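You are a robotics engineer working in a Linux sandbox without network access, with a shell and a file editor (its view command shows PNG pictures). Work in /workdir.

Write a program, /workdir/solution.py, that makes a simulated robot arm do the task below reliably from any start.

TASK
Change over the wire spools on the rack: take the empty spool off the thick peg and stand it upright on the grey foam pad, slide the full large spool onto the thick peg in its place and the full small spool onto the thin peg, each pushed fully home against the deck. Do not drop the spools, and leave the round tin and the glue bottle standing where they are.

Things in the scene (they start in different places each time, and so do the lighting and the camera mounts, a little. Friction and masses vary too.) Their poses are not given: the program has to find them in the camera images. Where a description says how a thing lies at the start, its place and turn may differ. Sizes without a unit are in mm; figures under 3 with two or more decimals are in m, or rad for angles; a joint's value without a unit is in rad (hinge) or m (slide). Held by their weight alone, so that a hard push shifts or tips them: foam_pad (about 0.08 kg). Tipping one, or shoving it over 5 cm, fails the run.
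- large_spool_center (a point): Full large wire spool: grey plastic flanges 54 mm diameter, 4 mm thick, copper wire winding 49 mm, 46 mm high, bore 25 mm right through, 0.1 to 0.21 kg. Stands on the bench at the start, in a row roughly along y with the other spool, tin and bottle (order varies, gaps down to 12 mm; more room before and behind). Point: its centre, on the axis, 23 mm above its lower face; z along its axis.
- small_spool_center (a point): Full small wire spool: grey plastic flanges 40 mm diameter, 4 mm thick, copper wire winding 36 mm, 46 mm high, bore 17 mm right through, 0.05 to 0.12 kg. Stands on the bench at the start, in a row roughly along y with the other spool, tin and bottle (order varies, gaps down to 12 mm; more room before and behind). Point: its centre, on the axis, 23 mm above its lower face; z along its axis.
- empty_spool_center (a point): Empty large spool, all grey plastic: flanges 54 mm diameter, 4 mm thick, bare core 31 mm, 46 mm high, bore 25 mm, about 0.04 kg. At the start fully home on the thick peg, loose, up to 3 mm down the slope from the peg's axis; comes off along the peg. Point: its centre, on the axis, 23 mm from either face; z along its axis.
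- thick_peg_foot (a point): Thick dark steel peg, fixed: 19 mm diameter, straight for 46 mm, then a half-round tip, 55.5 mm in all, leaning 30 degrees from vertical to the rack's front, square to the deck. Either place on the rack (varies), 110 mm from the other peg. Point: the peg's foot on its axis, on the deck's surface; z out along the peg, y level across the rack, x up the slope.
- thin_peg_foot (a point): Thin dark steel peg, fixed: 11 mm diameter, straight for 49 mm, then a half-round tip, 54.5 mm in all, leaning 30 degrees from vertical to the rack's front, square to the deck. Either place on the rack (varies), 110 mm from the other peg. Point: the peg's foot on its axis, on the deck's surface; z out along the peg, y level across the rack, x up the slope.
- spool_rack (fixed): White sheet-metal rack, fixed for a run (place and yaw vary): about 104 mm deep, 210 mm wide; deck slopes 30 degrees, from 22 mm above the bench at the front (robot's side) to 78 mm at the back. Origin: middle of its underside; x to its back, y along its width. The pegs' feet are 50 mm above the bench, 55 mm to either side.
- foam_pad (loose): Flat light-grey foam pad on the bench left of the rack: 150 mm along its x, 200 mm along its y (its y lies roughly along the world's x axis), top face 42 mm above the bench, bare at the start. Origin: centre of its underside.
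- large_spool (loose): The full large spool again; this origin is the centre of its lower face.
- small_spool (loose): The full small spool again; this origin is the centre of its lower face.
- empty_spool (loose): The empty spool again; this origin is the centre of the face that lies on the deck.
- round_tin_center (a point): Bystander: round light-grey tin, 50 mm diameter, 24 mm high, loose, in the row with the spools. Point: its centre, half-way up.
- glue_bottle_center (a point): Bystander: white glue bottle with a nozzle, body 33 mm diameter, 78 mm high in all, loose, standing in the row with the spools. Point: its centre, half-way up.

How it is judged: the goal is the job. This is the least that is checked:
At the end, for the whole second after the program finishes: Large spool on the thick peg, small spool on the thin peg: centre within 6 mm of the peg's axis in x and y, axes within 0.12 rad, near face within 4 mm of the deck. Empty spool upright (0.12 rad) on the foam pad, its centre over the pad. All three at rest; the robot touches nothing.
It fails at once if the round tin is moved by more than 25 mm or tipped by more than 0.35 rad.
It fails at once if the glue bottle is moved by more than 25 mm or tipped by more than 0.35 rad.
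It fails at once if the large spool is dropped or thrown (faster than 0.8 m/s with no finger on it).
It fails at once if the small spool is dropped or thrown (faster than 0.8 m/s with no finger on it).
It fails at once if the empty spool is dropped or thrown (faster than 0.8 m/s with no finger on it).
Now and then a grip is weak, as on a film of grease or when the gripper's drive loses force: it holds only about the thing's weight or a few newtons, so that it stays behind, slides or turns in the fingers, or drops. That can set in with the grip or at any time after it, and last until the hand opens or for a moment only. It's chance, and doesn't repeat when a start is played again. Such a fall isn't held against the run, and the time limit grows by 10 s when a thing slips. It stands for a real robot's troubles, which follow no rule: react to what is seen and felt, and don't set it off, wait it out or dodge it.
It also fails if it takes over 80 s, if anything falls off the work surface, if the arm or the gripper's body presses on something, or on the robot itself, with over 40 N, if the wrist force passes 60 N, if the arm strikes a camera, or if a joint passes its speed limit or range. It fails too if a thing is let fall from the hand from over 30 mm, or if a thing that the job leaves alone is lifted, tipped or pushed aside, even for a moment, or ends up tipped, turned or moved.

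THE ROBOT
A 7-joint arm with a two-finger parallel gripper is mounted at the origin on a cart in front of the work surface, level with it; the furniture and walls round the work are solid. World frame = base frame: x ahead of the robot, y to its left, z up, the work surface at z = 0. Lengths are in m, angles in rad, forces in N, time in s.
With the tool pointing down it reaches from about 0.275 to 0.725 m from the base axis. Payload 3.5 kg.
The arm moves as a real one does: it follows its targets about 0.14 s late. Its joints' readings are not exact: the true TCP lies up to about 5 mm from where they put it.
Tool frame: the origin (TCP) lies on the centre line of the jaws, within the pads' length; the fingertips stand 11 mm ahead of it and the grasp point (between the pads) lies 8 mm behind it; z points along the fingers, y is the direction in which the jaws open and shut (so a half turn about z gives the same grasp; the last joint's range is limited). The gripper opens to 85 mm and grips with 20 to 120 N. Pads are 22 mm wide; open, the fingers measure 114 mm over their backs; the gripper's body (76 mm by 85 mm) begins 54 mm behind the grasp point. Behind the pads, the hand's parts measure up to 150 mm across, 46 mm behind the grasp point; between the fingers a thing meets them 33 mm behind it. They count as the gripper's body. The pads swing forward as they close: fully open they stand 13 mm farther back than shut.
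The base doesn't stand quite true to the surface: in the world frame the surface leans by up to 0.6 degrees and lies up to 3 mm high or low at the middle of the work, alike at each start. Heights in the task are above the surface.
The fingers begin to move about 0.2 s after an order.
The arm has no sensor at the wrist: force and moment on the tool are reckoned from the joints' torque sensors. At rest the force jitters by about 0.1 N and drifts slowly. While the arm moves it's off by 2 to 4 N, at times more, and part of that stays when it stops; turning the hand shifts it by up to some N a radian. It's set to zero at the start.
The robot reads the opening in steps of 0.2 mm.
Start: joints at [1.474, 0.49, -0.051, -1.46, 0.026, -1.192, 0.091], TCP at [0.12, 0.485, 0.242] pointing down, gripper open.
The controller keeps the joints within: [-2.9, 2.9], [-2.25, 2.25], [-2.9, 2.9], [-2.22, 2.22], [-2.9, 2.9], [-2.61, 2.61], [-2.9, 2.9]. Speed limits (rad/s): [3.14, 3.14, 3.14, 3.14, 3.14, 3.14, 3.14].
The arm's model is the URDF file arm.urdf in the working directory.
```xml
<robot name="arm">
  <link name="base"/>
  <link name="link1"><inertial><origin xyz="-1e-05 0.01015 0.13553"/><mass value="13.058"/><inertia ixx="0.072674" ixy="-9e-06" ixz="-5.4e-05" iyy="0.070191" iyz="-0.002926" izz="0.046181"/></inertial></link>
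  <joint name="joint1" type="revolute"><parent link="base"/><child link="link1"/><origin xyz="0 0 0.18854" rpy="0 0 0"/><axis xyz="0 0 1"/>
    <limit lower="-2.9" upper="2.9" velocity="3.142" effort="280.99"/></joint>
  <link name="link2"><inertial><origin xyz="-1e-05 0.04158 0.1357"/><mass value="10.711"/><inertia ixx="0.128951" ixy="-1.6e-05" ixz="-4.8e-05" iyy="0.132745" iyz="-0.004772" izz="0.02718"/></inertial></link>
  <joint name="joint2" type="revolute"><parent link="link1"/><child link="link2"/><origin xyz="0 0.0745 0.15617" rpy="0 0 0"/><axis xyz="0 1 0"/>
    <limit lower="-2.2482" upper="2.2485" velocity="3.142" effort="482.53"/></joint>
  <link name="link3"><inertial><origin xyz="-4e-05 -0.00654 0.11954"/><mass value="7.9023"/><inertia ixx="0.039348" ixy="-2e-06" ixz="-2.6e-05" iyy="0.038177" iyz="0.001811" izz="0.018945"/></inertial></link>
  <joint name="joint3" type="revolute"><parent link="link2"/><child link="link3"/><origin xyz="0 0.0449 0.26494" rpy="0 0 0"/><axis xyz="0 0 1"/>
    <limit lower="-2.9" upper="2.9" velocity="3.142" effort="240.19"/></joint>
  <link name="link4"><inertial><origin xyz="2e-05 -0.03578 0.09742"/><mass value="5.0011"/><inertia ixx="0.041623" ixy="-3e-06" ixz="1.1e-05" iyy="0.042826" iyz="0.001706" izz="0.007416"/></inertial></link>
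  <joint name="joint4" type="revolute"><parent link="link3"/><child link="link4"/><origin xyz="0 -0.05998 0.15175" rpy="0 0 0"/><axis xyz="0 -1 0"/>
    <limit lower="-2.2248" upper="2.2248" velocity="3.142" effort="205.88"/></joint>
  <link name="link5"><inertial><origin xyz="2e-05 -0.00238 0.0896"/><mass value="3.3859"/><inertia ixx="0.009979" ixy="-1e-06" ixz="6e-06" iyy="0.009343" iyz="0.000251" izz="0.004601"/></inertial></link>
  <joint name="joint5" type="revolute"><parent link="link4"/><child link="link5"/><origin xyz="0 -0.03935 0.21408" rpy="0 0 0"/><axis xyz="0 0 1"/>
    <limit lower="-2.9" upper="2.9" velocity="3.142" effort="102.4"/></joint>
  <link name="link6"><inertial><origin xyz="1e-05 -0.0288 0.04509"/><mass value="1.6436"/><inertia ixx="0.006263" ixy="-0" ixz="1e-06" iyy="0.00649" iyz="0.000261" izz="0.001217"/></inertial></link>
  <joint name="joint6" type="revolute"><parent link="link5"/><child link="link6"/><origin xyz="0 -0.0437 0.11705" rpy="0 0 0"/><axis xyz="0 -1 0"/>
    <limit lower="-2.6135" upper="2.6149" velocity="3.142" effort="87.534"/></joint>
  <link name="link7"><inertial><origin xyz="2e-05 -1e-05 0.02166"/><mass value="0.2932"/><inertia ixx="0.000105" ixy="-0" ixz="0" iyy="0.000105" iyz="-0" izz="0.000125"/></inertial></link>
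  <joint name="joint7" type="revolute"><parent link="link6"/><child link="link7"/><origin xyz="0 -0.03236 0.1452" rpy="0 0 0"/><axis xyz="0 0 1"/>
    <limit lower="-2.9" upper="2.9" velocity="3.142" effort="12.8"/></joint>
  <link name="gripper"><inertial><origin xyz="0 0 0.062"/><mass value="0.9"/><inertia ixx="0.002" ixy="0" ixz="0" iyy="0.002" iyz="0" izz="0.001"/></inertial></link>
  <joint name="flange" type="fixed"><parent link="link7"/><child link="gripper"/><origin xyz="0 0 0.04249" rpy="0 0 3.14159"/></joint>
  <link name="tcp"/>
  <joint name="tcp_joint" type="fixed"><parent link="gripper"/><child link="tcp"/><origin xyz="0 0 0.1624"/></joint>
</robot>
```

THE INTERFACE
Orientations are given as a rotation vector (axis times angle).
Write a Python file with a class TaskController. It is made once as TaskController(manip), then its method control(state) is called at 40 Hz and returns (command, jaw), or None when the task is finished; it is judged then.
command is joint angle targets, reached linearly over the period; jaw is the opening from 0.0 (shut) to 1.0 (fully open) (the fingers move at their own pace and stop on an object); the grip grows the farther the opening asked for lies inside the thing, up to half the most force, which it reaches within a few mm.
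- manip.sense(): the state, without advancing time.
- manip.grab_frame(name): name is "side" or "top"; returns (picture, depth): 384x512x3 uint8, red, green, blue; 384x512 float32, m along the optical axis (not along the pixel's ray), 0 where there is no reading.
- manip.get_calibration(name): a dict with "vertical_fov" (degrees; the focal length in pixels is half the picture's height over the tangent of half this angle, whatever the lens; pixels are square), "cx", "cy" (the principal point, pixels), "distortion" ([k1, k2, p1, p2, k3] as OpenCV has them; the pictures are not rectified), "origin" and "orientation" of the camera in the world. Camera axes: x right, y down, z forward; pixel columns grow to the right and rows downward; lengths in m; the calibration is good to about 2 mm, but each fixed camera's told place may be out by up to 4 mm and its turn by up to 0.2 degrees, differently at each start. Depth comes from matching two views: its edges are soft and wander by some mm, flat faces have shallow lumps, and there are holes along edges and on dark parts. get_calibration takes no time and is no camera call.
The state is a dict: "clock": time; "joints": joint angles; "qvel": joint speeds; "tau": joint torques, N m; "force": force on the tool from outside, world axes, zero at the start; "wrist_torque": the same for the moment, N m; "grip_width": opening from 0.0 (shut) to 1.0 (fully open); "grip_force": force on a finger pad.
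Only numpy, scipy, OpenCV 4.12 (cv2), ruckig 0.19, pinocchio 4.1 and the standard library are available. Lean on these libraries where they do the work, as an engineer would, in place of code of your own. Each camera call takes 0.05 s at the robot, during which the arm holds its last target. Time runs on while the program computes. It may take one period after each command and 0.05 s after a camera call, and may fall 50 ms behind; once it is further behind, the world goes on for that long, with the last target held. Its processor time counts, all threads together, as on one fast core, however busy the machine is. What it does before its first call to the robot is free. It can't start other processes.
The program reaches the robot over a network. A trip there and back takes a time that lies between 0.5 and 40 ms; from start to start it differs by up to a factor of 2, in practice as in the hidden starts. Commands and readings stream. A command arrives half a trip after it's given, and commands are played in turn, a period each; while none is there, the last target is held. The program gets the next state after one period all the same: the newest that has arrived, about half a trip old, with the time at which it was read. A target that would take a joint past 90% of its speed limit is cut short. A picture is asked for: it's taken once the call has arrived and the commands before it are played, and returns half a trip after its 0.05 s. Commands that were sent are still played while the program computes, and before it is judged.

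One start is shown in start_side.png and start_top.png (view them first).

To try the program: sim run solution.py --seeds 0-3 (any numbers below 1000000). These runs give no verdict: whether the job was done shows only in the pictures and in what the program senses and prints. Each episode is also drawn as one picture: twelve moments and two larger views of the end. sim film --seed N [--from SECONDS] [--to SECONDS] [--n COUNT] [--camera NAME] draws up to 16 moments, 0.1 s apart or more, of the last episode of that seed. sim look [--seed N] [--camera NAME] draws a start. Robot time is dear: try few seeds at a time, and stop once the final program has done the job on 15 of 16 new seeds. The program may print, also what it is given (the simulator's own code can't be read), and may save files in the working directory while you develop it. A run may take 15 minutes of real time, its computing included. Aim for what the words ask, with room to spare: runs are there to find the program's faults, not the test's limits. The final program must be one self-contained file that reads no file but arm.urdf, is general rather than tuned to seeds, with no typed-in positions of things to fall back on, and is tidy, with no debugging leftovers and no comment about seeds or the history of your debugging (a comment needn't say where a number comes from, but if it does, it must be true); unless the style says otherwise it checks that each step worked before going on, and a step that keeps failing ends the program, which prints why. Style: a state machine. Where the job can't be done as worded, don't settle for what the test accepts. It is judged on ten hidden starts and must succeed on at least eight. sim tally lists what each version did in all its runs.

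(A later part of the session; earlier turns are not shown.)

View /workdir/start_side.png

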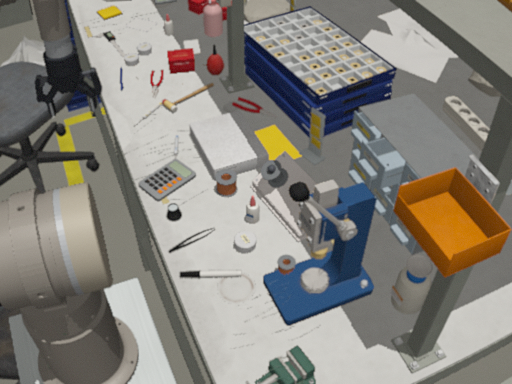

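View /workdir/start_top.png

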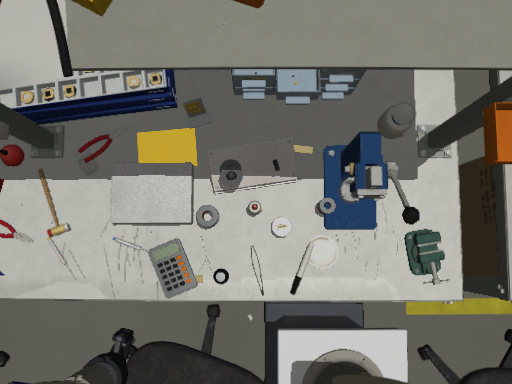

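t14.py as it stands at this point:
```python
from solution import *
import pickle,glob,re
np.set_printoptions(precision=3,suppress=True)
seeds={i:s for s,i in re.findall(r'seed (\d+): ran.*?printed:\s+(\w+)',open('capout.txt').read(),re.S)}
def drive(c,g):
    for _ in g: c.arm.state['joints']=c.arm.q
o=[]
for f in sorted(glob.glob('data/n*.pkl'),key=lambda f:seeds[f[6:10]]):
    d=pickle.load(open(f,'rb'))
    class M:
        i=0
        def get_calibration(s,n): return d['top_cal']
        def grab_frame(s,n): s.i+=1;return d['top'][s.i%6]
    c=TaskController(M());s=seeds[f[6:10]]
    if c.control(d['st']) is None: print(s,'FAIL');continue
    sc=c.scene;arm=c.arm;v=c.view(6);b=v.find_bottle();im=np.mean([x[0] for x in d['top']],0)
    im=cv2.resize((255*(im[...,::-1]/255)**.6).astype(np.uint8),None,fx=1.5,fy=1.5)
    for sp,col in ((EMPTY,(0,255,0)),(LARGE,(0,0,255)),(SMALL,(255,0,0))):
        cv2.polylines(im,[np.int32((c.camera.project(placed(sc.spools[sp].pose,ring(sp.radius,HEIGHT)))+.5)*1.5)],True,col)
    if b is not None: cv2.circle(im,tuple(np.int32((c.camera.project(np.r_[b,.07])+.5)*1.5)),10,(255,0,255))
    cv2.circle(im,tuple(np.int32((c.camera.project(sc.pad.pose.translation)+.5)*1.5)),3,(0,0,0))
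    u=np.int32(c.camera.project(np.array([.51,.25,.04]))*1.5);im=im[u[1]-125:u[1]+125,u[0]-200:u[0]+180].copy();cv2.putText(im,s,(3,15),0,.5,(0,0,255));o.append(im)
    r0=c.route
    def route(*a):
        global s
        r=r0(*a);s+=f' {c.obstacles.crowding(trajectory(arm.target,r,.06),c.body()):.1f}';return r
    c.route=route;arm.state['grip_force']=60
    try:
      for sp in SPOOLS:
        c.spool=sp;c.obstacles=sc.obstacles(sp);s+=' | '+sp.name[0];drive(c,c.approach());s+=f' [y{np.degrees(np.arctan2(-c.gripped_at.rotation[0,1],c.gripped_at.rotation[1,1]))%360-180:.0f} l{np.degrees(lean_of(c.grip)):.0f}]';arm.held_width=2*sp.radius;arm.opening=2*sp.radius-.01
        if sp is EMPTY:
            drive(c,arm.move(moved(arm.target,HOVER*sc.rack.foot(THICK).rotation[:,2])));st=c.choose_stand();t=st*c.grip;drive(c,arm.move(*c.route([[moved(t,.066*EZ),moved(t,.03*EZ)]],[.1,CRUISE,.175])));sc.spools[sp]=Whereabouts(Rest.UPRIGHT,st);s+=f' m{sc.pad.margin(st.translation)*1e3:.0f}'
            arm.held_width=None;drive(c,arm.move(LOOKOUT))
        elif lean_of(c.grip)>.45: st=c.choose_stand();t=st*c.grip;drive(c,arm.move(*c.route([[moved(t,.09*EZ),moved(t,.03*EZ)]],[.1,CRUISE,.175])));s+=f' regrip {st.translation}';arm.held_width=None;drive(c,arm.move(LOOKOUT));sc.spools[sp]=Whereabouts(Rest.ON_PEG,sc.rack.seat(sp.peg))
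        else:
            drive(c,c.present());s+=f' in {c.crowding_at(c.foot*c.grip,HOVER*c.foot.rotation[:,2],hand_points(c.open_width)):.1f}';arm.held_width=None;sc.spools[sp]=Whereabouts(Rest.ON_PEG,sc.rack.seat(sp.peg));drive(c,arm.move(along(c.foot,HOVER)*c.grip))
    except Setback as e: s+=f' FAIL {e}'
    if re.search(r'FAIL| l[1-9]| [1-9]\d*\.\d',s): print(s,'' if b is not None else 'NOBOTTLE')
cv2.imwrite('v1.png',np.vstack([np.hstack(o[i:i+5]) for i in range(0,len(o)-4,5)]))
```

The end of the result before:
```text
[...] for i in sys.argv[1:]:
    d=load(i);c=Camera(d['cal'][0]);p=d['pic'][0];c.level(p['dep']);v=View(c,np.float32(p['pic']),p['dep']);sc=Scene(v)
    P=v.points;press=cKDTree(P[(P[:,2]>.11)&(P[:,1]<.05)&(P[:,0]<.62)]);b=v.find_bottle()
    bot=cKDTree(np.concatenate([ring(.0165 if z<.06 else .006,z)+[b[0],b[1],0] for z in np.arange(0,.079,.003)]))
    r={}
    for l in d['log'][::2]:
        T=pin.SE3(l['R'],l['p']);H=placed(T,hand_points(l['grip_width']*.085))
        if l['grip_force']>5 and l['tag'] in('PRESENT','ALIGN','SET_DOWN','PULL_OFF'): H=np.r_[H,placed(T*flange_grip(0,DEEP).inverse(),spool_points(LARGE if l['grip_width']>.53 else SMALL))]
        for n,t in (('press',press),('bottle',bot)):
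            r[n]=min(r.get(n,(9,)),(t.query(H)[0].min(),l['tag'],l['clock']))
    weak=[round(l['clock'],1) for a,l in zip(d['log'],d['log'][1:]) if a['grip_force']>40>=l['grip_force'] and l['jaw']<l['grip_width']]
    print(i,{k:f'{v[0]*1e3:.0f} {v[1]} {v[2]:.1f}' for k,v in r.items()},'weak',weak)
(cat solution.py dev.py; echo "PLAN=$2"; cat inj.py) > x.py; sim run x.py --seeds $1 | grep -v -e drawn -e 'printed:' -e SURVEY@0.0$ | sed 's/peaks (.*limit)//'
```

```bash
cd /workdir && sed -n 375,700p solution.py
```

```bash
cd /workdir && sed -n 700,986p solution.py; wc -l solution.py
```

```bash
cd /workdir && sed -i 's/sc.pad.margin(st.translation)/sc.pad.margin(st.translation[:2])/' t14.py && time python3 t14.py
```

```text
            fits.append(best_match(self.height, shape, front) + (yaw, side))
        misfit, *place = min(fits, key=lambda fit: fit[0])
        if misfit > 16 * MM:
            raise Setback("the rack with the empty spool is not in view")
        rack = Rack(*place)
        for reach in (5, 1.5):
            empty, _ = self.find_outline(rack.seat(THICK), EMPTY, reach)
            rack = rack.through(empty.act(SAG * EX), self.find_peg(rack.foot(THIN), THIN, reach))
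            if rack is None:
                raise Setback("the pegs cannot be made out")
        return rack, empty

    def find_pad(self):
        fits = []
        for yaw in np.radians(np.arange(-90, 90, 6)):
            x, y = template_grid(0.14, yaw)
            beyond = np.maximum(np.abs(x) - PAD_HALF[0], np.abs(y) - PAD_HALF[1])
            fits.append(best_match(self.height, PAD_HEIGHT * (beyond < 0), beyond < 12 * MM) + (yaw,))
        misfit, centre, yaw = min(fits, key=lambda fit: fit[0])
        if misfit > 12 * MM:
            raise Setback("the foam pad is not in view")
        return Pad(standing(np.r_[centre, PAD_HEIGHT], yaw))

    def plan_view(self, z):
        """The picture, and the height of what each pixel shows, laid on the map so as to be true at height z."""
        if z not in self.plan_views:
            pixels = np.float32(self.camera.project(np.dstack([MAP_XY, np.full(MAP_SHAPE, z)])))
            depth = fill(self.depth, self.depth > 0)
            heights = np.float32(placed(self.camera.pose, self.camera.rays * depth[..., None])[..., 2])
            self.plan_views[z] = self.sample(pixels), cv2.remap(heights, pixels, None, cv2.INTER_NEAREST)
        return self.plan_views[z]

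    def find_bottle(self):
        """The red nozzle on white shoulders, whose tip the depth misses; or None."""
        plan, heights = self.plan_view(0.9 * BOTTLE_HEIGHT)
        red, green, blue = np.moveaxis(plan, -1, 0)
        tint = np.maximum(red - green - np.abs(green - blue), 0)    # high for red, low for copper
        score = ring_mean(tint, 0, 4 * MM) - ring_mean(tint, 9 * MM, 14 * MM)
        places = peaks(score * (ring_mean(heights, 0, 8 * MM) > 35 * MM), 0.15, 1)
        return places[0] if len(places) else None

    def find_upright(self, spool, floor, allowed):
        """An even grey ring at a spool's height, among the map's cells that are allowed; or None."""
        plan, heights = self.plan_view(floor + HEIGHT)
        edges = np.sqrt(np.hypot(*np.gradient(plan, axis=(0, 1))).mean(-1))
        middle, band = (spool.radius + spool.bore) / 2, 1.4 * MM
        rim, bore, flange = (ring_mean(edges, r - band, r + band) for r in (spool.radius, spool.bore, middle))
        level = ring_mean(np.abs(heights - floor - 42 * MM) < 17 * MM, spool.bore + band, spool.radius - band)
        fits = []
        for xy in peaks((rim + bore - 2 * flange) * (level > 0.25) * allowed, 0.05, 12):
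            pose = standing(np.r_[xy, floor])
            shift, strength = self.snap(pose, [ring(spool.radius, HEIGHT), ring(spool.bore, HEIGHT)], any_edge, 1.5)
            pose = moved(pose, shift)
            face, around = (self.sample(self.camera.project(placed(pose, ring(r, HEIGHT))))
                            for r in (middle, spool.radius + 8 * MM))
            roughness = np.mean(np.sort(np.abs(np.diff(face.mean(1))))[:-10])   # a shadow's edge may cross it
            darkness = np.median(around.mean(1)) - np.median(face.mean(1))
            colour = np.median(np.ptp(face, axis=1))
            top = np.percentile(heights[cell_of(placed(pose, ring(middle, 0)))], 65)
            hollow = top - heights[disc(pose.translation, spool.bore)].min()
            # Blurred depth puts the top of a spool some way below its true height.
            doubts = [(roughness - 0.004) / 0.04, (darkness - 0.85) / 1.0, (colour - 0.13) / 1.5,
                      (abs(top - floor - 39 * MM) - 10 * MM) / 0.15, (6 * MM - hollow) / 0.15]
            score = min(strength, 0.25) - np.maximum(doubts, 0).sum()
            if score > 0.085:
                fits.append((score, pose))
        return max(fits, key=lambda fit: fit[0])[1] if fits else None

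    def find_lying(self, spool, centre):
        """A spool on its side with its centre near this point; or None."""
        def part(pose, radius, low, high):
            return self.outline(placed(pose, np.r_[ring(radius, low, 24), ring(radius, high, 24)]))

        def fit(yaw):
            pose = along(pin.SE3(rot(EZ, yaw) @ rot(EY, -np.pi / 2), centre), -HEIGHT / 2)
            pixels, normals = part(pose, spool.core, FLANGE, HEIGHT - FLANGE)
            if spool is EMPTY:      # the sides of the core and the outer edges of the flanges
                axis = unit(np.subtract(*self.camera.project(placed(pose, np.outer([HEIGHT, 0], EZ)))))
                parts = [(pixels, normals, np.abs(normals @ axis) < 0.5)]
                for low, outwards in ((0, -axis), (HEIGHT - FLANGE, axis)):
                    pixels, normals = part(pose, spool.radius, low, low + FLANGE)
                    parts.append((pixels, normals, normals @ outwards > -0.5))
                pixels, normals, keep = (np.concatenate(column) for column in zip(*parts))
                pixels, normals = pixels[keep], normals[keep]
            shift, strength = self.slide(pixels, normals, dark_inside if spool is EMPTY else copper_inside, 5)
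            return strength, yaw, moved(pose, self.camera.displacement(centre, shift, EZ))

        _, rough, _ = max(map(fit, np.radians(np.arange(0, 180, 10))), key=lambda found: found[0])
        strength, _, pose = max(map(fit, rough + np.radians(np.arange(-6, 7, 2))), key=lambda found: found[0])
        return pose if strength > 0.1 else None

    def find_winding(self, pose, spool):
        """Sight a full spool that is tilted like the pegs, by the two edges of its copper band.

        Returns its pose and how far it is turned about its y axis from the pose given; or None.
        """
        upper, lower = HEIGHT - FLANGE, FLANGE
        turn = 0.0
        for reach in (8, 2, 1):
            head, head_strength = self.snap(pose, [ring(spool.radius, upper)], copper_outside, reach, True)
            foot, foot_strength = self.snap(pose, [ring(spool.core, lower)], copper_inside, reach, True)
            step = np.arctan2((head - foot) @ pose.rotation[:, 0], upper - lower)
            skew = (head - foot) @ pose.rotation[:, 1]
            middle = turned(along(moved(pose, (head + foot) / 2), HEIGHT / 2), EY, step)
            pose, turn = along(middle, -HEIGHT / 2), turn + step
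        if min(head_strength, foot_strength) < 0.08 or abs(skew) > 3.5 * MM:
            return None
        return pose, turn


# ------------------------------------------------------- the hand and its room

JAW_SPAN = 85 * MM
FLIP = np.diag([1.0, -1.0, -1.0])       # from "z up the spool's axis" to "z along the fingers"
DEEP, SHALLOW = 17 * MM, 6 * MM         # how far the TCP reaches past the middle of the upper flange


def flange_grip(lean, depth):
    """The tool's pose in the frame of a spool held by its upper flange."""
    return along(pin.SE3(rot(EY, lean) @ FLIP, (HEIGHT - FLANGE / 2) * EZ), depth)


def lean_of(grip):
    """The angle between the fingers and the spool's axis."""
    return np.arccos(np.clip(-grip.rotation[2, 2], -1, 1))


def hand_points(opening):
    """Points on the fingers, knuckles, body and last link, in the tool frame."""
    def block(xs, ys, zs):
        return np.array(list(product(xs, np.r_[ys, np.negative(ys)], zs)))

    half = opening / MM / 2
    tip = 11 - 13 * (opening / JAW_SPAN) ** 2
    parts = [block((-11, 0, 11), (half, half + 7, half + 14), tip - np.array([0, 6, 14, 24, 36])),
             block((-17, 0, 17), (half + 20,), (-35,)),
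             block((-13, 0, 13), (45, 55 + 0.45 * half), (-54, -70, -90))]
    parts += [ring(41, z, 14) for z in range(-62, -300, -30)]
    return np.concatenate(parts) * MM


def spool_points(spool):
    return np.concatenate([ring(spool.radius, z, 16) for z in (0, HEIGHT / 2, HEIGHT)] + [ring(spool.bore, 0, 8)])


class Obstacles:
    """Distances to the things on the bench, each taken to be solid from its top down."""
    LAYER, MARGIN = 5 * MM, 18 * MM

    def __init__(self, tops):
        self.levels = np.arange(2 * self.LAYER, MAP_TOP, self.LAYER)
        self.layers = CELL * np.array([cv2.distanceTransform(np.uint8(tops < z), cv2.DIST_L2, 5)
                                       for z in self.levels])

    @property
    def room(self):
        """For each cell, how far it is to the nearest thing on the bench."""
        return self.layers[0]

    def distance(self, points):
        """From the nearest of the points to the nearest thing, or to the bench."""
        row, column = cell_of(points)
        rise = np.maximum(points[:, 2] - self.levels[:, None], 0)
        return min(np.hypot(self.layers[:, row, column], rise).min(), points[:, 2].min())

    def crowding(self, poses, points):
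        """A cost that grows as the points, carried through the poses, come near to anything."""
        world = np.array([placed(pose, points) for pose in poses])
        row, column = cell_of(world)
        own = (world[..., 2] / self.LAYER).astype(int) - 2
        distance = np.full(own.shape, self.MARGIN)
        for below in range(4):
            layer = np.clip(own - below, 0, len(self.layers) - 1)
            rise = np.maximum(world[..., 2] - (layer + 2) * self.LAYER, 0)
            distance = np.minimum(distance, np.hypot(self.layers[layer, row, column], rise))
        return float(np.sum((1 - distance.min(0) / self.MARGIN) ** 3))


class Scene:
    """What is known of the bench and of where each spool is."""

    def __init__(self, view):
        self.rack, empty = view.find_rack()
        self.pad = view.find_pad()
        self.spools = {EMPTY: Whereabouts(Rest.ON_PEG, empty)}
        for spool in (LARGE, SMALL):
            pose = self.find_standing(view, spool)
            if pose is None:
                raise Setback(f"the {spool.name} is not in view")
            self.spools[spool] = Whereabouts(Rest.UPRIGHT, pose)
        self.pushed_home = set()

        self.fixed = view.height.copy()     # the height map without the spools
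        tall = view.points[view.points[:, 2] > 0.1]
        np.maximum.at(self.fixed, cell_of(tall), tall[:, 2])
        for spool in (LARGE, SMALL):
            self.fixed[disc(self.spools[spool].centre, spool.radius + 11 * MM) & (self.fixed < 0.06)] = 0
        deck = PEG_HEIGHT + (MAP_XY - self.rack.centre) @ rot(EZ, self.rack.yaw)[:2, 0] * np.tan(SLOPE)
        covered = disc(empty.act(HEIGHT * EZ), EMPTY.radius + 11 * MM)
        self.fixed[covered] = np.minimum(self.fixed, deck)[covered]
        self.fixed[-12:] = MAP_TOP          # what lies beyond the map is unknown
        bottle = view.find_bottle()
        if bottle is not None:
            self.fixed[disc(bottle, BOTTLE_RADIUS + 2 * MM)] = BOTTLE_HEIGHT

    def obstacles(self, without):
        tops = self.fixed.copy()
        for peg in (THICK, THIN):
            tip = self.rack.foot(peg).act(peg.length * EZ)
            tops[disc(tip, peg.radius)] = tip[2]
        for spool, where in self.spools.items():
            if spool is not without:
                body = [ring(spool.radius * r, z, 60) for r in np.linspace(0.1, 1.05, 12)
                        for z in np.linspace(0, HEIGHT, 12)]
                points = placed(where.pose, np.concatenate(body))
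                np.maximum.at(tops, cell_of(points), points[:, 2])
        return Obstacles(cv2.dilate(tops, np.ones((2, 2))))

    def is_done(self, spool):
        where = self.spools[spool]
        if spool is EMPTY:
            return where.rest is Rest.UPRIGHT and self.pad.margin(where.centre[:2]) > EMPTY.radius
        return where.rest is Rest.ON_PEG and spool in self.pushed_home

    def find_on_peg(self, view, spool):
        seat = self.rack.seat(spool.peg)
        if spool is EMPTY:
            pose, strength = view.find_outline(seat, spool, 2)
            top = placed(pose, ring(20 * MM, HEIGHT))
            filled = np.median(view.height[cell_of(top)] - top[:, 2]) > -25 * MM
            return pose if filled and strength > 0.1 and view.find_winding(seat, LARGE) is None else None
        pose, turn = view.find_winding(seat, spool) or (None, np.inf)
        if abs(turn) < 0.15 and np.linalg.norm(pose.translation - seat.translation) < 7 * MM:
            return pin.SE3(seat.rotation, pose.translation)
        return None

    def find_standing(self, view, spool, near=None):
        allowed = np.full(MAP_SHAPE, True) if near is None else disc(near, 20 * MM)
        for other, where in self.spools.items():
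            if other is not spool:
                allowed &= ~disc(where.centre, 30 * MM)
        allowed &= np.any(np.abs((MAP_XY - self.rack.centre) @ rot(EZ, self.rack.yaw)[:2, :2]) > RACK_HALF, -1)
        on_pad = self.pad.margin(MAP_XY) > 0
        for floor, cells in ((PAD_HEIGHT, allowed & on_pad), (0.0, allowed & ~on_pad)):
            pose = view.find_upright(spool, floor, cells) if cells.any() else None
            if pose is not None:
                return pose
        return None

    def find_fallen(self, view, spool):
        """Look for a spool on its side wherever something new rises from the bench or the pad."""
        relief = view.height - self.fixed
        for other, where in self.spools.items():
            relief[disc(where.centre, other.radius + 12 * MM)] = 0
        for xy in peaks(ring_mean(np.clip(relief, 0, 60 * MM), 0, spool.radius), 10 * MM, 4):
            floor = PAD_HEIGHT if self.pad.margin(xy) > 0 else 0.0
            if 1.1 * spool.radius < view.height[disc(xy, 8 * MM)].mean() - floor < 2 * spool.radius + 8 * MM:
                pose = view.find_lying(spool, np.r_[xy, floor + spool.radius])
                if pose is not None:
                    return pose
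        return None

    def confirm(self, view, spool):
        """The spool, if it is still about where it was."""
        where = self.spools.get(spool)
        if where is None or where.rest is Rest.LYING:
            return None
        if where.rest is Rest.ON_PEG:
            pose = self.find_on_peg(view, spool)
        else:
            pose = self.find_standing(view, spool, where.pose.translation)
        return None if pose is None else Whereabouts(where.rest, pose)

    def search(self, view, spool):
        """Find a spool afresh, wherever it has got to."""
        finders = {Rest.ON_PEG: self.find_on_peg, Rest.UPRIGHT: self.find_standing, Rest.LYING: self.find_fallen}
        for rest, find in finders.items():
            pose = find(view, spool)
            if pose is not None:
                return Whereabouts(rest, pose)
        raise Setback(f"the {spool.name} is not on its peg, nor standing or lying on the bench or the pad")

    def update(self, view):
        confirmed = {spool: self.confirm(view, spool) for spool in SPOOLS}
        self.spools = {spool: where for spool, where in confirmed.items() if where}
        for spool in SPOOLS:
            if spool not in self.spools:
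                self.pushed_home.discard(spool)
                self.spools[spool] = self.search(view, spool)
        if all(where.rest is not Rest.ON_PEG for where in self.spools.values()):
            feet = (view.find_peg(self.rack.foot(peg), peg, 2) for peg in (THICK, THIN))
            self.rack = self.rack.through(*feet) or self.rack


# ----------------------------------------------------------------------- arm

LOWEST = -np.array([2.87, 2.2, 2.87, 2.2, 2.87, 2.55, 2.87])
HIGHEST = np.array([2.87, 1.75, 2.87, -0.3, 2.87, 2.55, 2.87])      # the elbow neither drops nor straightens
EASY_LOW = -np.array([2.5, 1.0, 0.6, 2.0, 2.0, 2.2, 2.5])
EASY_HIGH = np.array([2.5, 1.25, 0.6, -0.6, 2.0, 2.2, 2.5])
JOINT_SPEED = 2.4
LINK_RADIUS = 68 * MM       # spheres that cover forearm and wrist; their centres in the frames of joints 5 and 6
LINK_SPHERES = {5: np.outer([50, -20, -90, -160], EZ) * MM, 6: np.outer([-32, 40, 75], EY) * MM}
SPEED, ACCELERATION, TURN_RATE = 0.5, 1.6, 1.7


def trajectory(start, waypoints, dt):
    """Poses along minimum-jerk legs; each leg begins before the last ends, rounding the corner."""
    legs, end, last = [], 0.0, 0.0
    for a, b in zip([start] + waypoints, waypoints):
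        shift, turn = b.translation - a.translation, pin.log3(a.rotation.T @ b.rotation)
        distance, angle = np.linalg.norm(shift), np.linalg.norm(turn)
        duration = max(1.875 * distance / SPEED, np.sqrt(5.8 * distance / ACCELERATION),
                       1.875 * angle / TURN_RATE, np.sqrt(5.8 * angle / (4 * TURN_RATE)), 0.2)
        begin = end - 0.4 * min(duration, last)
        legs.append((begin, duration, shift, turn))
        end, last = begin + duration, duration
    poses = []
    for t in np.arange(dt, end + dt, dt):
        rotation, position = start.rotation, start.translation
        for begin, duration, shift, turn in legs:
            u = min(max((t - begin) / duration, 0), 1)
            u = u ** 3 * (10 - 15 * u + 6 * u * u)
            rotation, position = rotation @ pin.exp3(u * turn), position + u * shift
        poses.append(pin.SE3(rotation, position))
    return poses
```

```text
    return poses


class Arm:
    """Kinematics and motions. A motion is a generator that yields once a control period."""

    def __init__(self):
        self.model = pin.buildModelFromUrdf("arm.urdf")
        self.data = self.model.createData()
        self.tcp = self.model.getFrameId("tcp")
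        self.bench = pin.SE3.Identity()     # the bench frame as the joint readings have it
        self.state = self.q = None
        self.opening = JAW_SPAN
        self.held_width = None

    def forward(self, q):
        pin.framesForwardKinematics(self.model, self.data, q)
        return self.bench.actInv(self.data.oMf[self.tcp])

    def inverse(self, pose, q, dt=DT):
        """Joints for the pose, dt after q.

        The spare freedom keeps them in their easy ranges and joint 5 near zero, clear of singularities.
        """
        posture = dt * np.clip(12 * (np.clip(q, EASY_LOW, EASY_HIGH) - q) - 4 * q * np.eye(7)[4], -2, 2)
        for _ in range(4):
            error = pin.log6(self.forward(q).actInv(pose)).vector
            J = pin.computeFrameJacobian(self.model, self.data, q, self.tcp, pin.LOCAL)
            dq = posture + J.T @ np.linalg.solve(J @ J.T + 1e-5 * np.eye(6), error - J @ posture)
            q = np.clip(q + dq / max(1, np.abs(dq).max() / 0.4), LOWEST, HIGHEST)
            posture = np.zeros(7)
        return q

    @property
    def target(self):
        return self.forward(self.q)

    @property
    def actual(self):
        return self.forward(self.state["joints"])

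    @property
    def width(self):
        return self.state["grip_width"] * JAW_SPAN

    @property
    def grip_is_weak(self):
        return self.state["grip_force"] < 35

    def can_follow(self, waypoints, obstacles):
        """Whether the joints can take the tool along the waypoints, with wrist and forearm clear of things."""
        q, spheres, dt = self.q, [], 3 * DT
        for pose in trajectory(self.target, waypoints, dt):
            last, q = q, self.inverse(pose, q, dt)
            error = pin.log6(self.forward(q).actInv(pose)).vector
            if np.linalg.norm(error) > 2 * MM or np.abs(q - last).max() > 2 * JOINT_SPEED * dt:
                return False
            spheres += [placed(self.bench.actInv(self.data.oMi[joint]), centres)
                        for joint, centres in LINK_SPHERES.items()]
        return obstacles.distance(np.concatenate(spheres)) > LINK_RADIUS

    def recalibrate(self, error):
        """Take in that the camera sees the hand displaced by this much from where the readings put it."""
        self.bench = moved(self.bench, -error)

    def step(self, pose=None):
        """One period on the way to the pose, or more if a joint would go too fast."""
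        goal = self.q if pose is None else self.inverse(pose, self.q)
        periods = 1 + int(np.abs(goal - self.q).max() / (JOINT_SPEED * DT))
        for q in np.linspace(self.q, goal, periods + 1)[1:]:
            self.q = q
            yield
        if self.held_width and self.width < self.held_width - 8 * MM and self.state["grip_force"] < 3:
            self.held_width = None
            raise Setback("the spool has slipped out of the fingers")

    def wait(self, seconds):
        for _ in range(round(seconds / DT)):
            yield from self.step()

    def move(self, *waypoints, settle=0.0, unless=lambda: False):
        """Returns False if it was called off, in which case the arm stops where it is."""
        for pose in trajectory(self.target, list(waypoints), DT):
            yield from self.step(pose)
            if unless():
                yield from self.halt()
                return False
        yield from self.wait(settle)
        return True

    def halt(self):
        here = self.actual
        for _ in range(10):
            yield from self.step(here)

    def close(self, width):
        """Close on a thing of this width, the last of the way gently."""
        start = self.target
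        for opening in np.r_[np.linspace(self.opening, width + 3 * MM, 8), width + np.linspace(2, -4, 10) * MM]:
            self.opening = opening
            yield from self.step()
        self.opening = width - 10 * MM
        yield from self.step(along(start, -0.8 * MM))       # the pads swing forward as they bite
        yield from self.wait(0.35)
        if abs(self.width - width) > 7 * MM:
            raise Setback("the fingers did not close on the spool")
        self.held_width = width

    def open(self, opening):
        self.held_width = None
        self.opening = min(opening, JAW_SPAN)
        for _ in range(60):
            yield from self.step()
            if self.width > self.opening - 4 * MM:
                return
        raise Failure("the gripper does not open")

    def feel(self, direction, distance, speed, stop_force, guided=0.0, unless=lambda gone: False):
        """Move along a direction until something holds the hand up; speed depends on the distance gone.

        Within the first `guided` metres the hand gives way to forces from the side and keeps
        leaning on what it meets for as long as it slides. Returns the distance gone and whether
        the hand was held up or called off.
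        """
        start, zero = self.target, self.state["force"].copy()
        ordered, sideways, leaning = 0.0, np.zeros(3), []
        for _ in range(round(12 / DT)):
            gone = (self.actual.translation - start.translation) @ direction
            force = self.state["force"] - zero
            against = -force @ direction
            side = force + against * direction
            push = np.linalg.norm(side)
            if max(abs(against), push) < 3:
                zero += 0.03 * force
            if gone < guided and push > 3:
                sideways += unit(side) * min(1.2 * MM * (push - 3), 10 * MM) * DT
            if against > (stop_force / 2 if leaning else stop_force):
                leaning.append(gone)
                ordered = min(ordered + speed(gone) * DT, gone + (0.6 * MM if against < 25 else 0))
            else:
                leaning = []
                ordered += speed(gone) * DT
            yield from self.step(moved(start, min(ordered, distance) * direction + sideways))
            if unless(gone):
                yield from self.halt()
                return gone, True
            patience = 40 if gone < guided else 4
            if len(leaning) > patience and gone - leaning[-patience] < 0.5 * MM:
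                return gone, True
            if ordered >= distance and not leaning:
                return gone, False
        return gone, True


# ------------------------------------------------------------- state machine

class State(Enum):
    SURVEY = auto()
    CHOOSE = auto()
    APPROACH = auto()
    CLOSE = auto()
    PULL_OFF = auto()
    SET_DOWN = auto()
    PRESENT = auto()
    ALIGN = auto()
    PUSH_HOME = auto()
    RELEASE = auto()
    LOOK = auto()
    PUT_BACK = auto()
    RECOVER = auto()
    DONE = auto()


LOOKOUT = pin.SE3(rot(EZ, 0.6) @ FLIP, np.array([0.2, 0.43, 0.2]))     # the arm hides nothing from here
CRUISE = 0.135          # height of the TCP at which the empty hand clears the things of the job
HOVER = 75 * MM         # from the deck to a spool held in front of its peg
CREEP = 13 * MM         # speed at which an unexpected contact stays well within the force limit
MAX_PEG_LEAN = 0.44     # of the fingers against the axis of a spool on its peg
MAX_SETBACKS = 4        # for each spool


class TaskController:
    def __init__(self, manip):
        self.manip = manip
        self.arm = Arm()
        self.calibration = manip.get_calibration("top")
        self.camera = self.scene = self.obstacles = None
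        self.spool = None           # the spool being dealt with
        self.grip = None            # the tool's pose in that spool's frame
        self.gripped_at = None      # the tool's pose when it took hold
        self.foot = None            # its peg's foot, turned about the peg to give the hand room
        self.sighting = None        # the tool's pose for showing it to the camera
        self.left_at = None         # where the hand stood it down, by the joint readings
        self.missed = False         # whether the present grip has missed the peg once
        self.setbacks = {}
        self.state = State.SURVEY
        self.machine = self.run()

    def control(self, state):
        self.arm.state = state
        if self.arm.q is None:
            self.arm.q = np.array(state["joints"], float)
        try:
            next(self.machine)
        except StopIteration:
            return None
        return self.arm.q, self.arm.opening / JAW_SPAN

    def run(self):
        """Each state is a method of its name: it moves the arm and returns the next state."""
        try:
            while self.state is not State.DONE:
                try:
                    self.state = yield from getattr(self, self.state.name.lower())()
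                except Setback as setback:
                    self.note_setback(setback)
                    self.state = State.RECOVER if self.scene else State.SURVEY
            self.report("done: both full spools are home and the empty one stands on the pad")
        except Failure as failure:
            self.report(f"giving up in {self.state.name}: {failure}")

    def report(self, text):
        print(f"{self.arm.state['clock']:5.1f} s  {text}")

    def note_setback(self, why):
        self.setbacks[self.spool] = self.setbacks.get(self.spool, 0) + 1
        if self.setbacks[self.spool] > MAX_SETBACKS:
            raise Failure(f"{why} (after {MAX_SETBACKS} setbacks already)")
        self.report(f"setback in {self.state.name}" + (f" ({self.spool.name})" if self.spool else "") + f": {why}")

    # -- sensing

    def frames(self, count):
        return merge_frames([self.manip.grab_frame("top") for _ in range(count)])

    def view(self, count=1):
        return View(self.camera, *self.frames(count))

    @property
    def held_pose(self):
        return self.arm.actual * self.grip.inverse()

    @property
    def open_width(self):
        return 2 * self.spool.radius + 24 * MM

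    # -- planning

    def body(self, opening=None):
        """Points on the hand and on what it holds, in the tool frame."""
        points = hand_points(opening or self.arm.opening)
        if self.arm.held_width:
            points = np.r_[points, placed(self.grip.inverse(), spool_points(self.spool))]
        return points

    def crowding_at(self, tool, back, points):
        """How crowded the last stretch of the way in to a pose is; `back` leads out along it."""
        return self.obstacles.crowding([moved(tool, share * back) for share in np.linspace(0, 1, 7)], points)

    def first_reachable(self, options):
        """Of options (cost, waypoints, result), the result of the cheapest that the arm can follow."""
        for _, waypoints, result in sorted(options, key=lambda option: option[0]):
            if self.arm.can_follow(waypoints, self.obstacles):
                return result
        raise Setback("the arm cannot reach where it should go")

    def route(self, endings, heights):
        """The clearest way up to one of the heights, across, and in along one of the endings."""
        here, points, options = self.arm.target, self.body(), []
        ways_up = (EZ, -here.rotation[:, 2])
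        for (rank, height), ending, detour, way in product(enumerate(heights), endings, (0, 0.07), ways_up):
            waypoints = list(ending)
            if detour:
                middle = pin.SE3.Interpolate(here, ending[0], 0.4)
                rise = max(height - middle.translation[2], 0)
                waypoints.insert(0, moved(middle, detour * EY + rise * EZ))
            rise = height - here.translation[2]
            if rise > 3 * MM:
                waypoints.insert(0, moved(here, way * rise / way[2]))
            crowding = self.obstacles.crowding(trajectory(here, waypoints, 0.06), points)
            options.append((crowding + 0.05 * rank + detour + 1e-4 * len(options), waypoints, waypoints))
        return self.first_reachable(options)

    def rolls(self, pose, grip):
        """A pose on a peg, turned about the peg in several ways, each with its cost."""
        points = hand_points(self.open_width)
        for roll in (0, 0.45, 0.9):
1260 solution.py
```

```text
104 | e 0.0 [y2 l0] 0.0 m60 | l 0.0 [y30 l0] 0.0 in 0.0 | s 0.2 [y90 l7] 2.6 in 0.0 
105 | e 0.0 [y31 l0] 0.0 m61 | l 0.0 [y45 l7] 0.4 in 0.1 | s 0.1 [y15 l0] 0.0 in 0.0 
108 | e 0.0 [y54 l13] 0.4 m58 | l 0.0 [y0 l15] 0.2 in 0.1 | s 0.1 [y45 l0] 0.0 in 0.0 
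109 | e 0.0 [y6 l0] 0.0 m60 | l 0.0 [y0 l0] 0.2 in 0.0 | s 3.8 [y90 l25] 19.5 in 0.0 
112 | e 0.0 [y1 l0] 0.0 m61 | l 0.0 [y0 l0] 0.3 in 0.0 | s 0.2 [y105 l15] 2.6 in 0.0 
116 | e 0.0 [y16 l0] 0.0 m60 | l 34.7 [y120 l46] 62.8 regrip [0.475 0.1   0.   ] | s 0.0 [y45 l0] 0.3 in 0.0 
117 | e 0.0 [y29 l0] 0.0 m60 | l 0.0 [y105 l15] 1.7 in 0.2 | s 0.1 [y0 l0] 0.0 in 0.0 
118 | e 0.0 [y26 l0] 0.0 m58 | l 0.0 [y90 l0] 0.3 in 0.0 | s 0.0 [y-75 l0] 1.4 in 0.0 
119 | e 0.0 [y3 l0] 0.0 m59 | l 0.0 [y60 l0] 0.4 in 0.0 | s 1.5 [y120 l25] 14.7 in 0.0 
120 | e 0.0 [y12 l0] 0.0 m63 | l 1.4 [y135 l25] 19.5 in 0.0 | s 0.0 [y30 l0] 0.1 in 0.0 
122 | e 0.0 [y4 l0] 0.0 m60 | l 0.0 [y30 l0] 0.3 in 0.0 | s 7.1 [y105 l25] 30.8 in 0.0 
123 | e 0.0 [y3 l0] 0.0 m60 | l 0.0 [y0 l0] 0.0 in 0.0 | s 1.0 [y120 l25] 5.6 in 0.0 
125 | e 0.0 [y3 l0] 0.0 m60 | l 0.0 [y-75 l0] 2.1 in 0.0 | s 0.0 [y30 l0] 0.0 in 0.0 
126 | e 0.0 [y17 l0] 0.0 m61 | l 0.0 [y60 l0] 0.3 in 0.0 | s 0.0 [y60 l7] 0.9 in 0.0 
129 | e 0.0 [y38 l13] 0.0 m59 | l 0.0 [y105 l15] 0.0 in 0.1 | s 0.0 [y90 l0] 0.4 in 0.0 
133 | e 0.0 [y15 l0] 0.0 m58 | l 0.0 [y15 l0] 0.0 in 0.0 | s 0.0 [y30 l25] 0.0 in 2.3 
134 | e 0.0 [y12 l0] 0.0 m61 | l 0.0 [y15 l0] 0.0 in 0.0 | s 0.1 [y75 l15] 1.9 in 0.0 
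137 | e 0.0 [y11 l0] 0.0 m59 | l 0.1 [y75 l0] 1.3 in 0.0 | s 0.0 [y-15 l0] 0.0 in 0.2 
138 | e 0.0 [y39 l13] 0.0 m61 | l 0.0 [y15 l7] 0.0 in 0.0 | s 0.0 [y15 l0] 0.0 in 0.0 

real	3m4.594s
user	2m21.483s
sys	0m55.137s
```

View /workdir/v1.png

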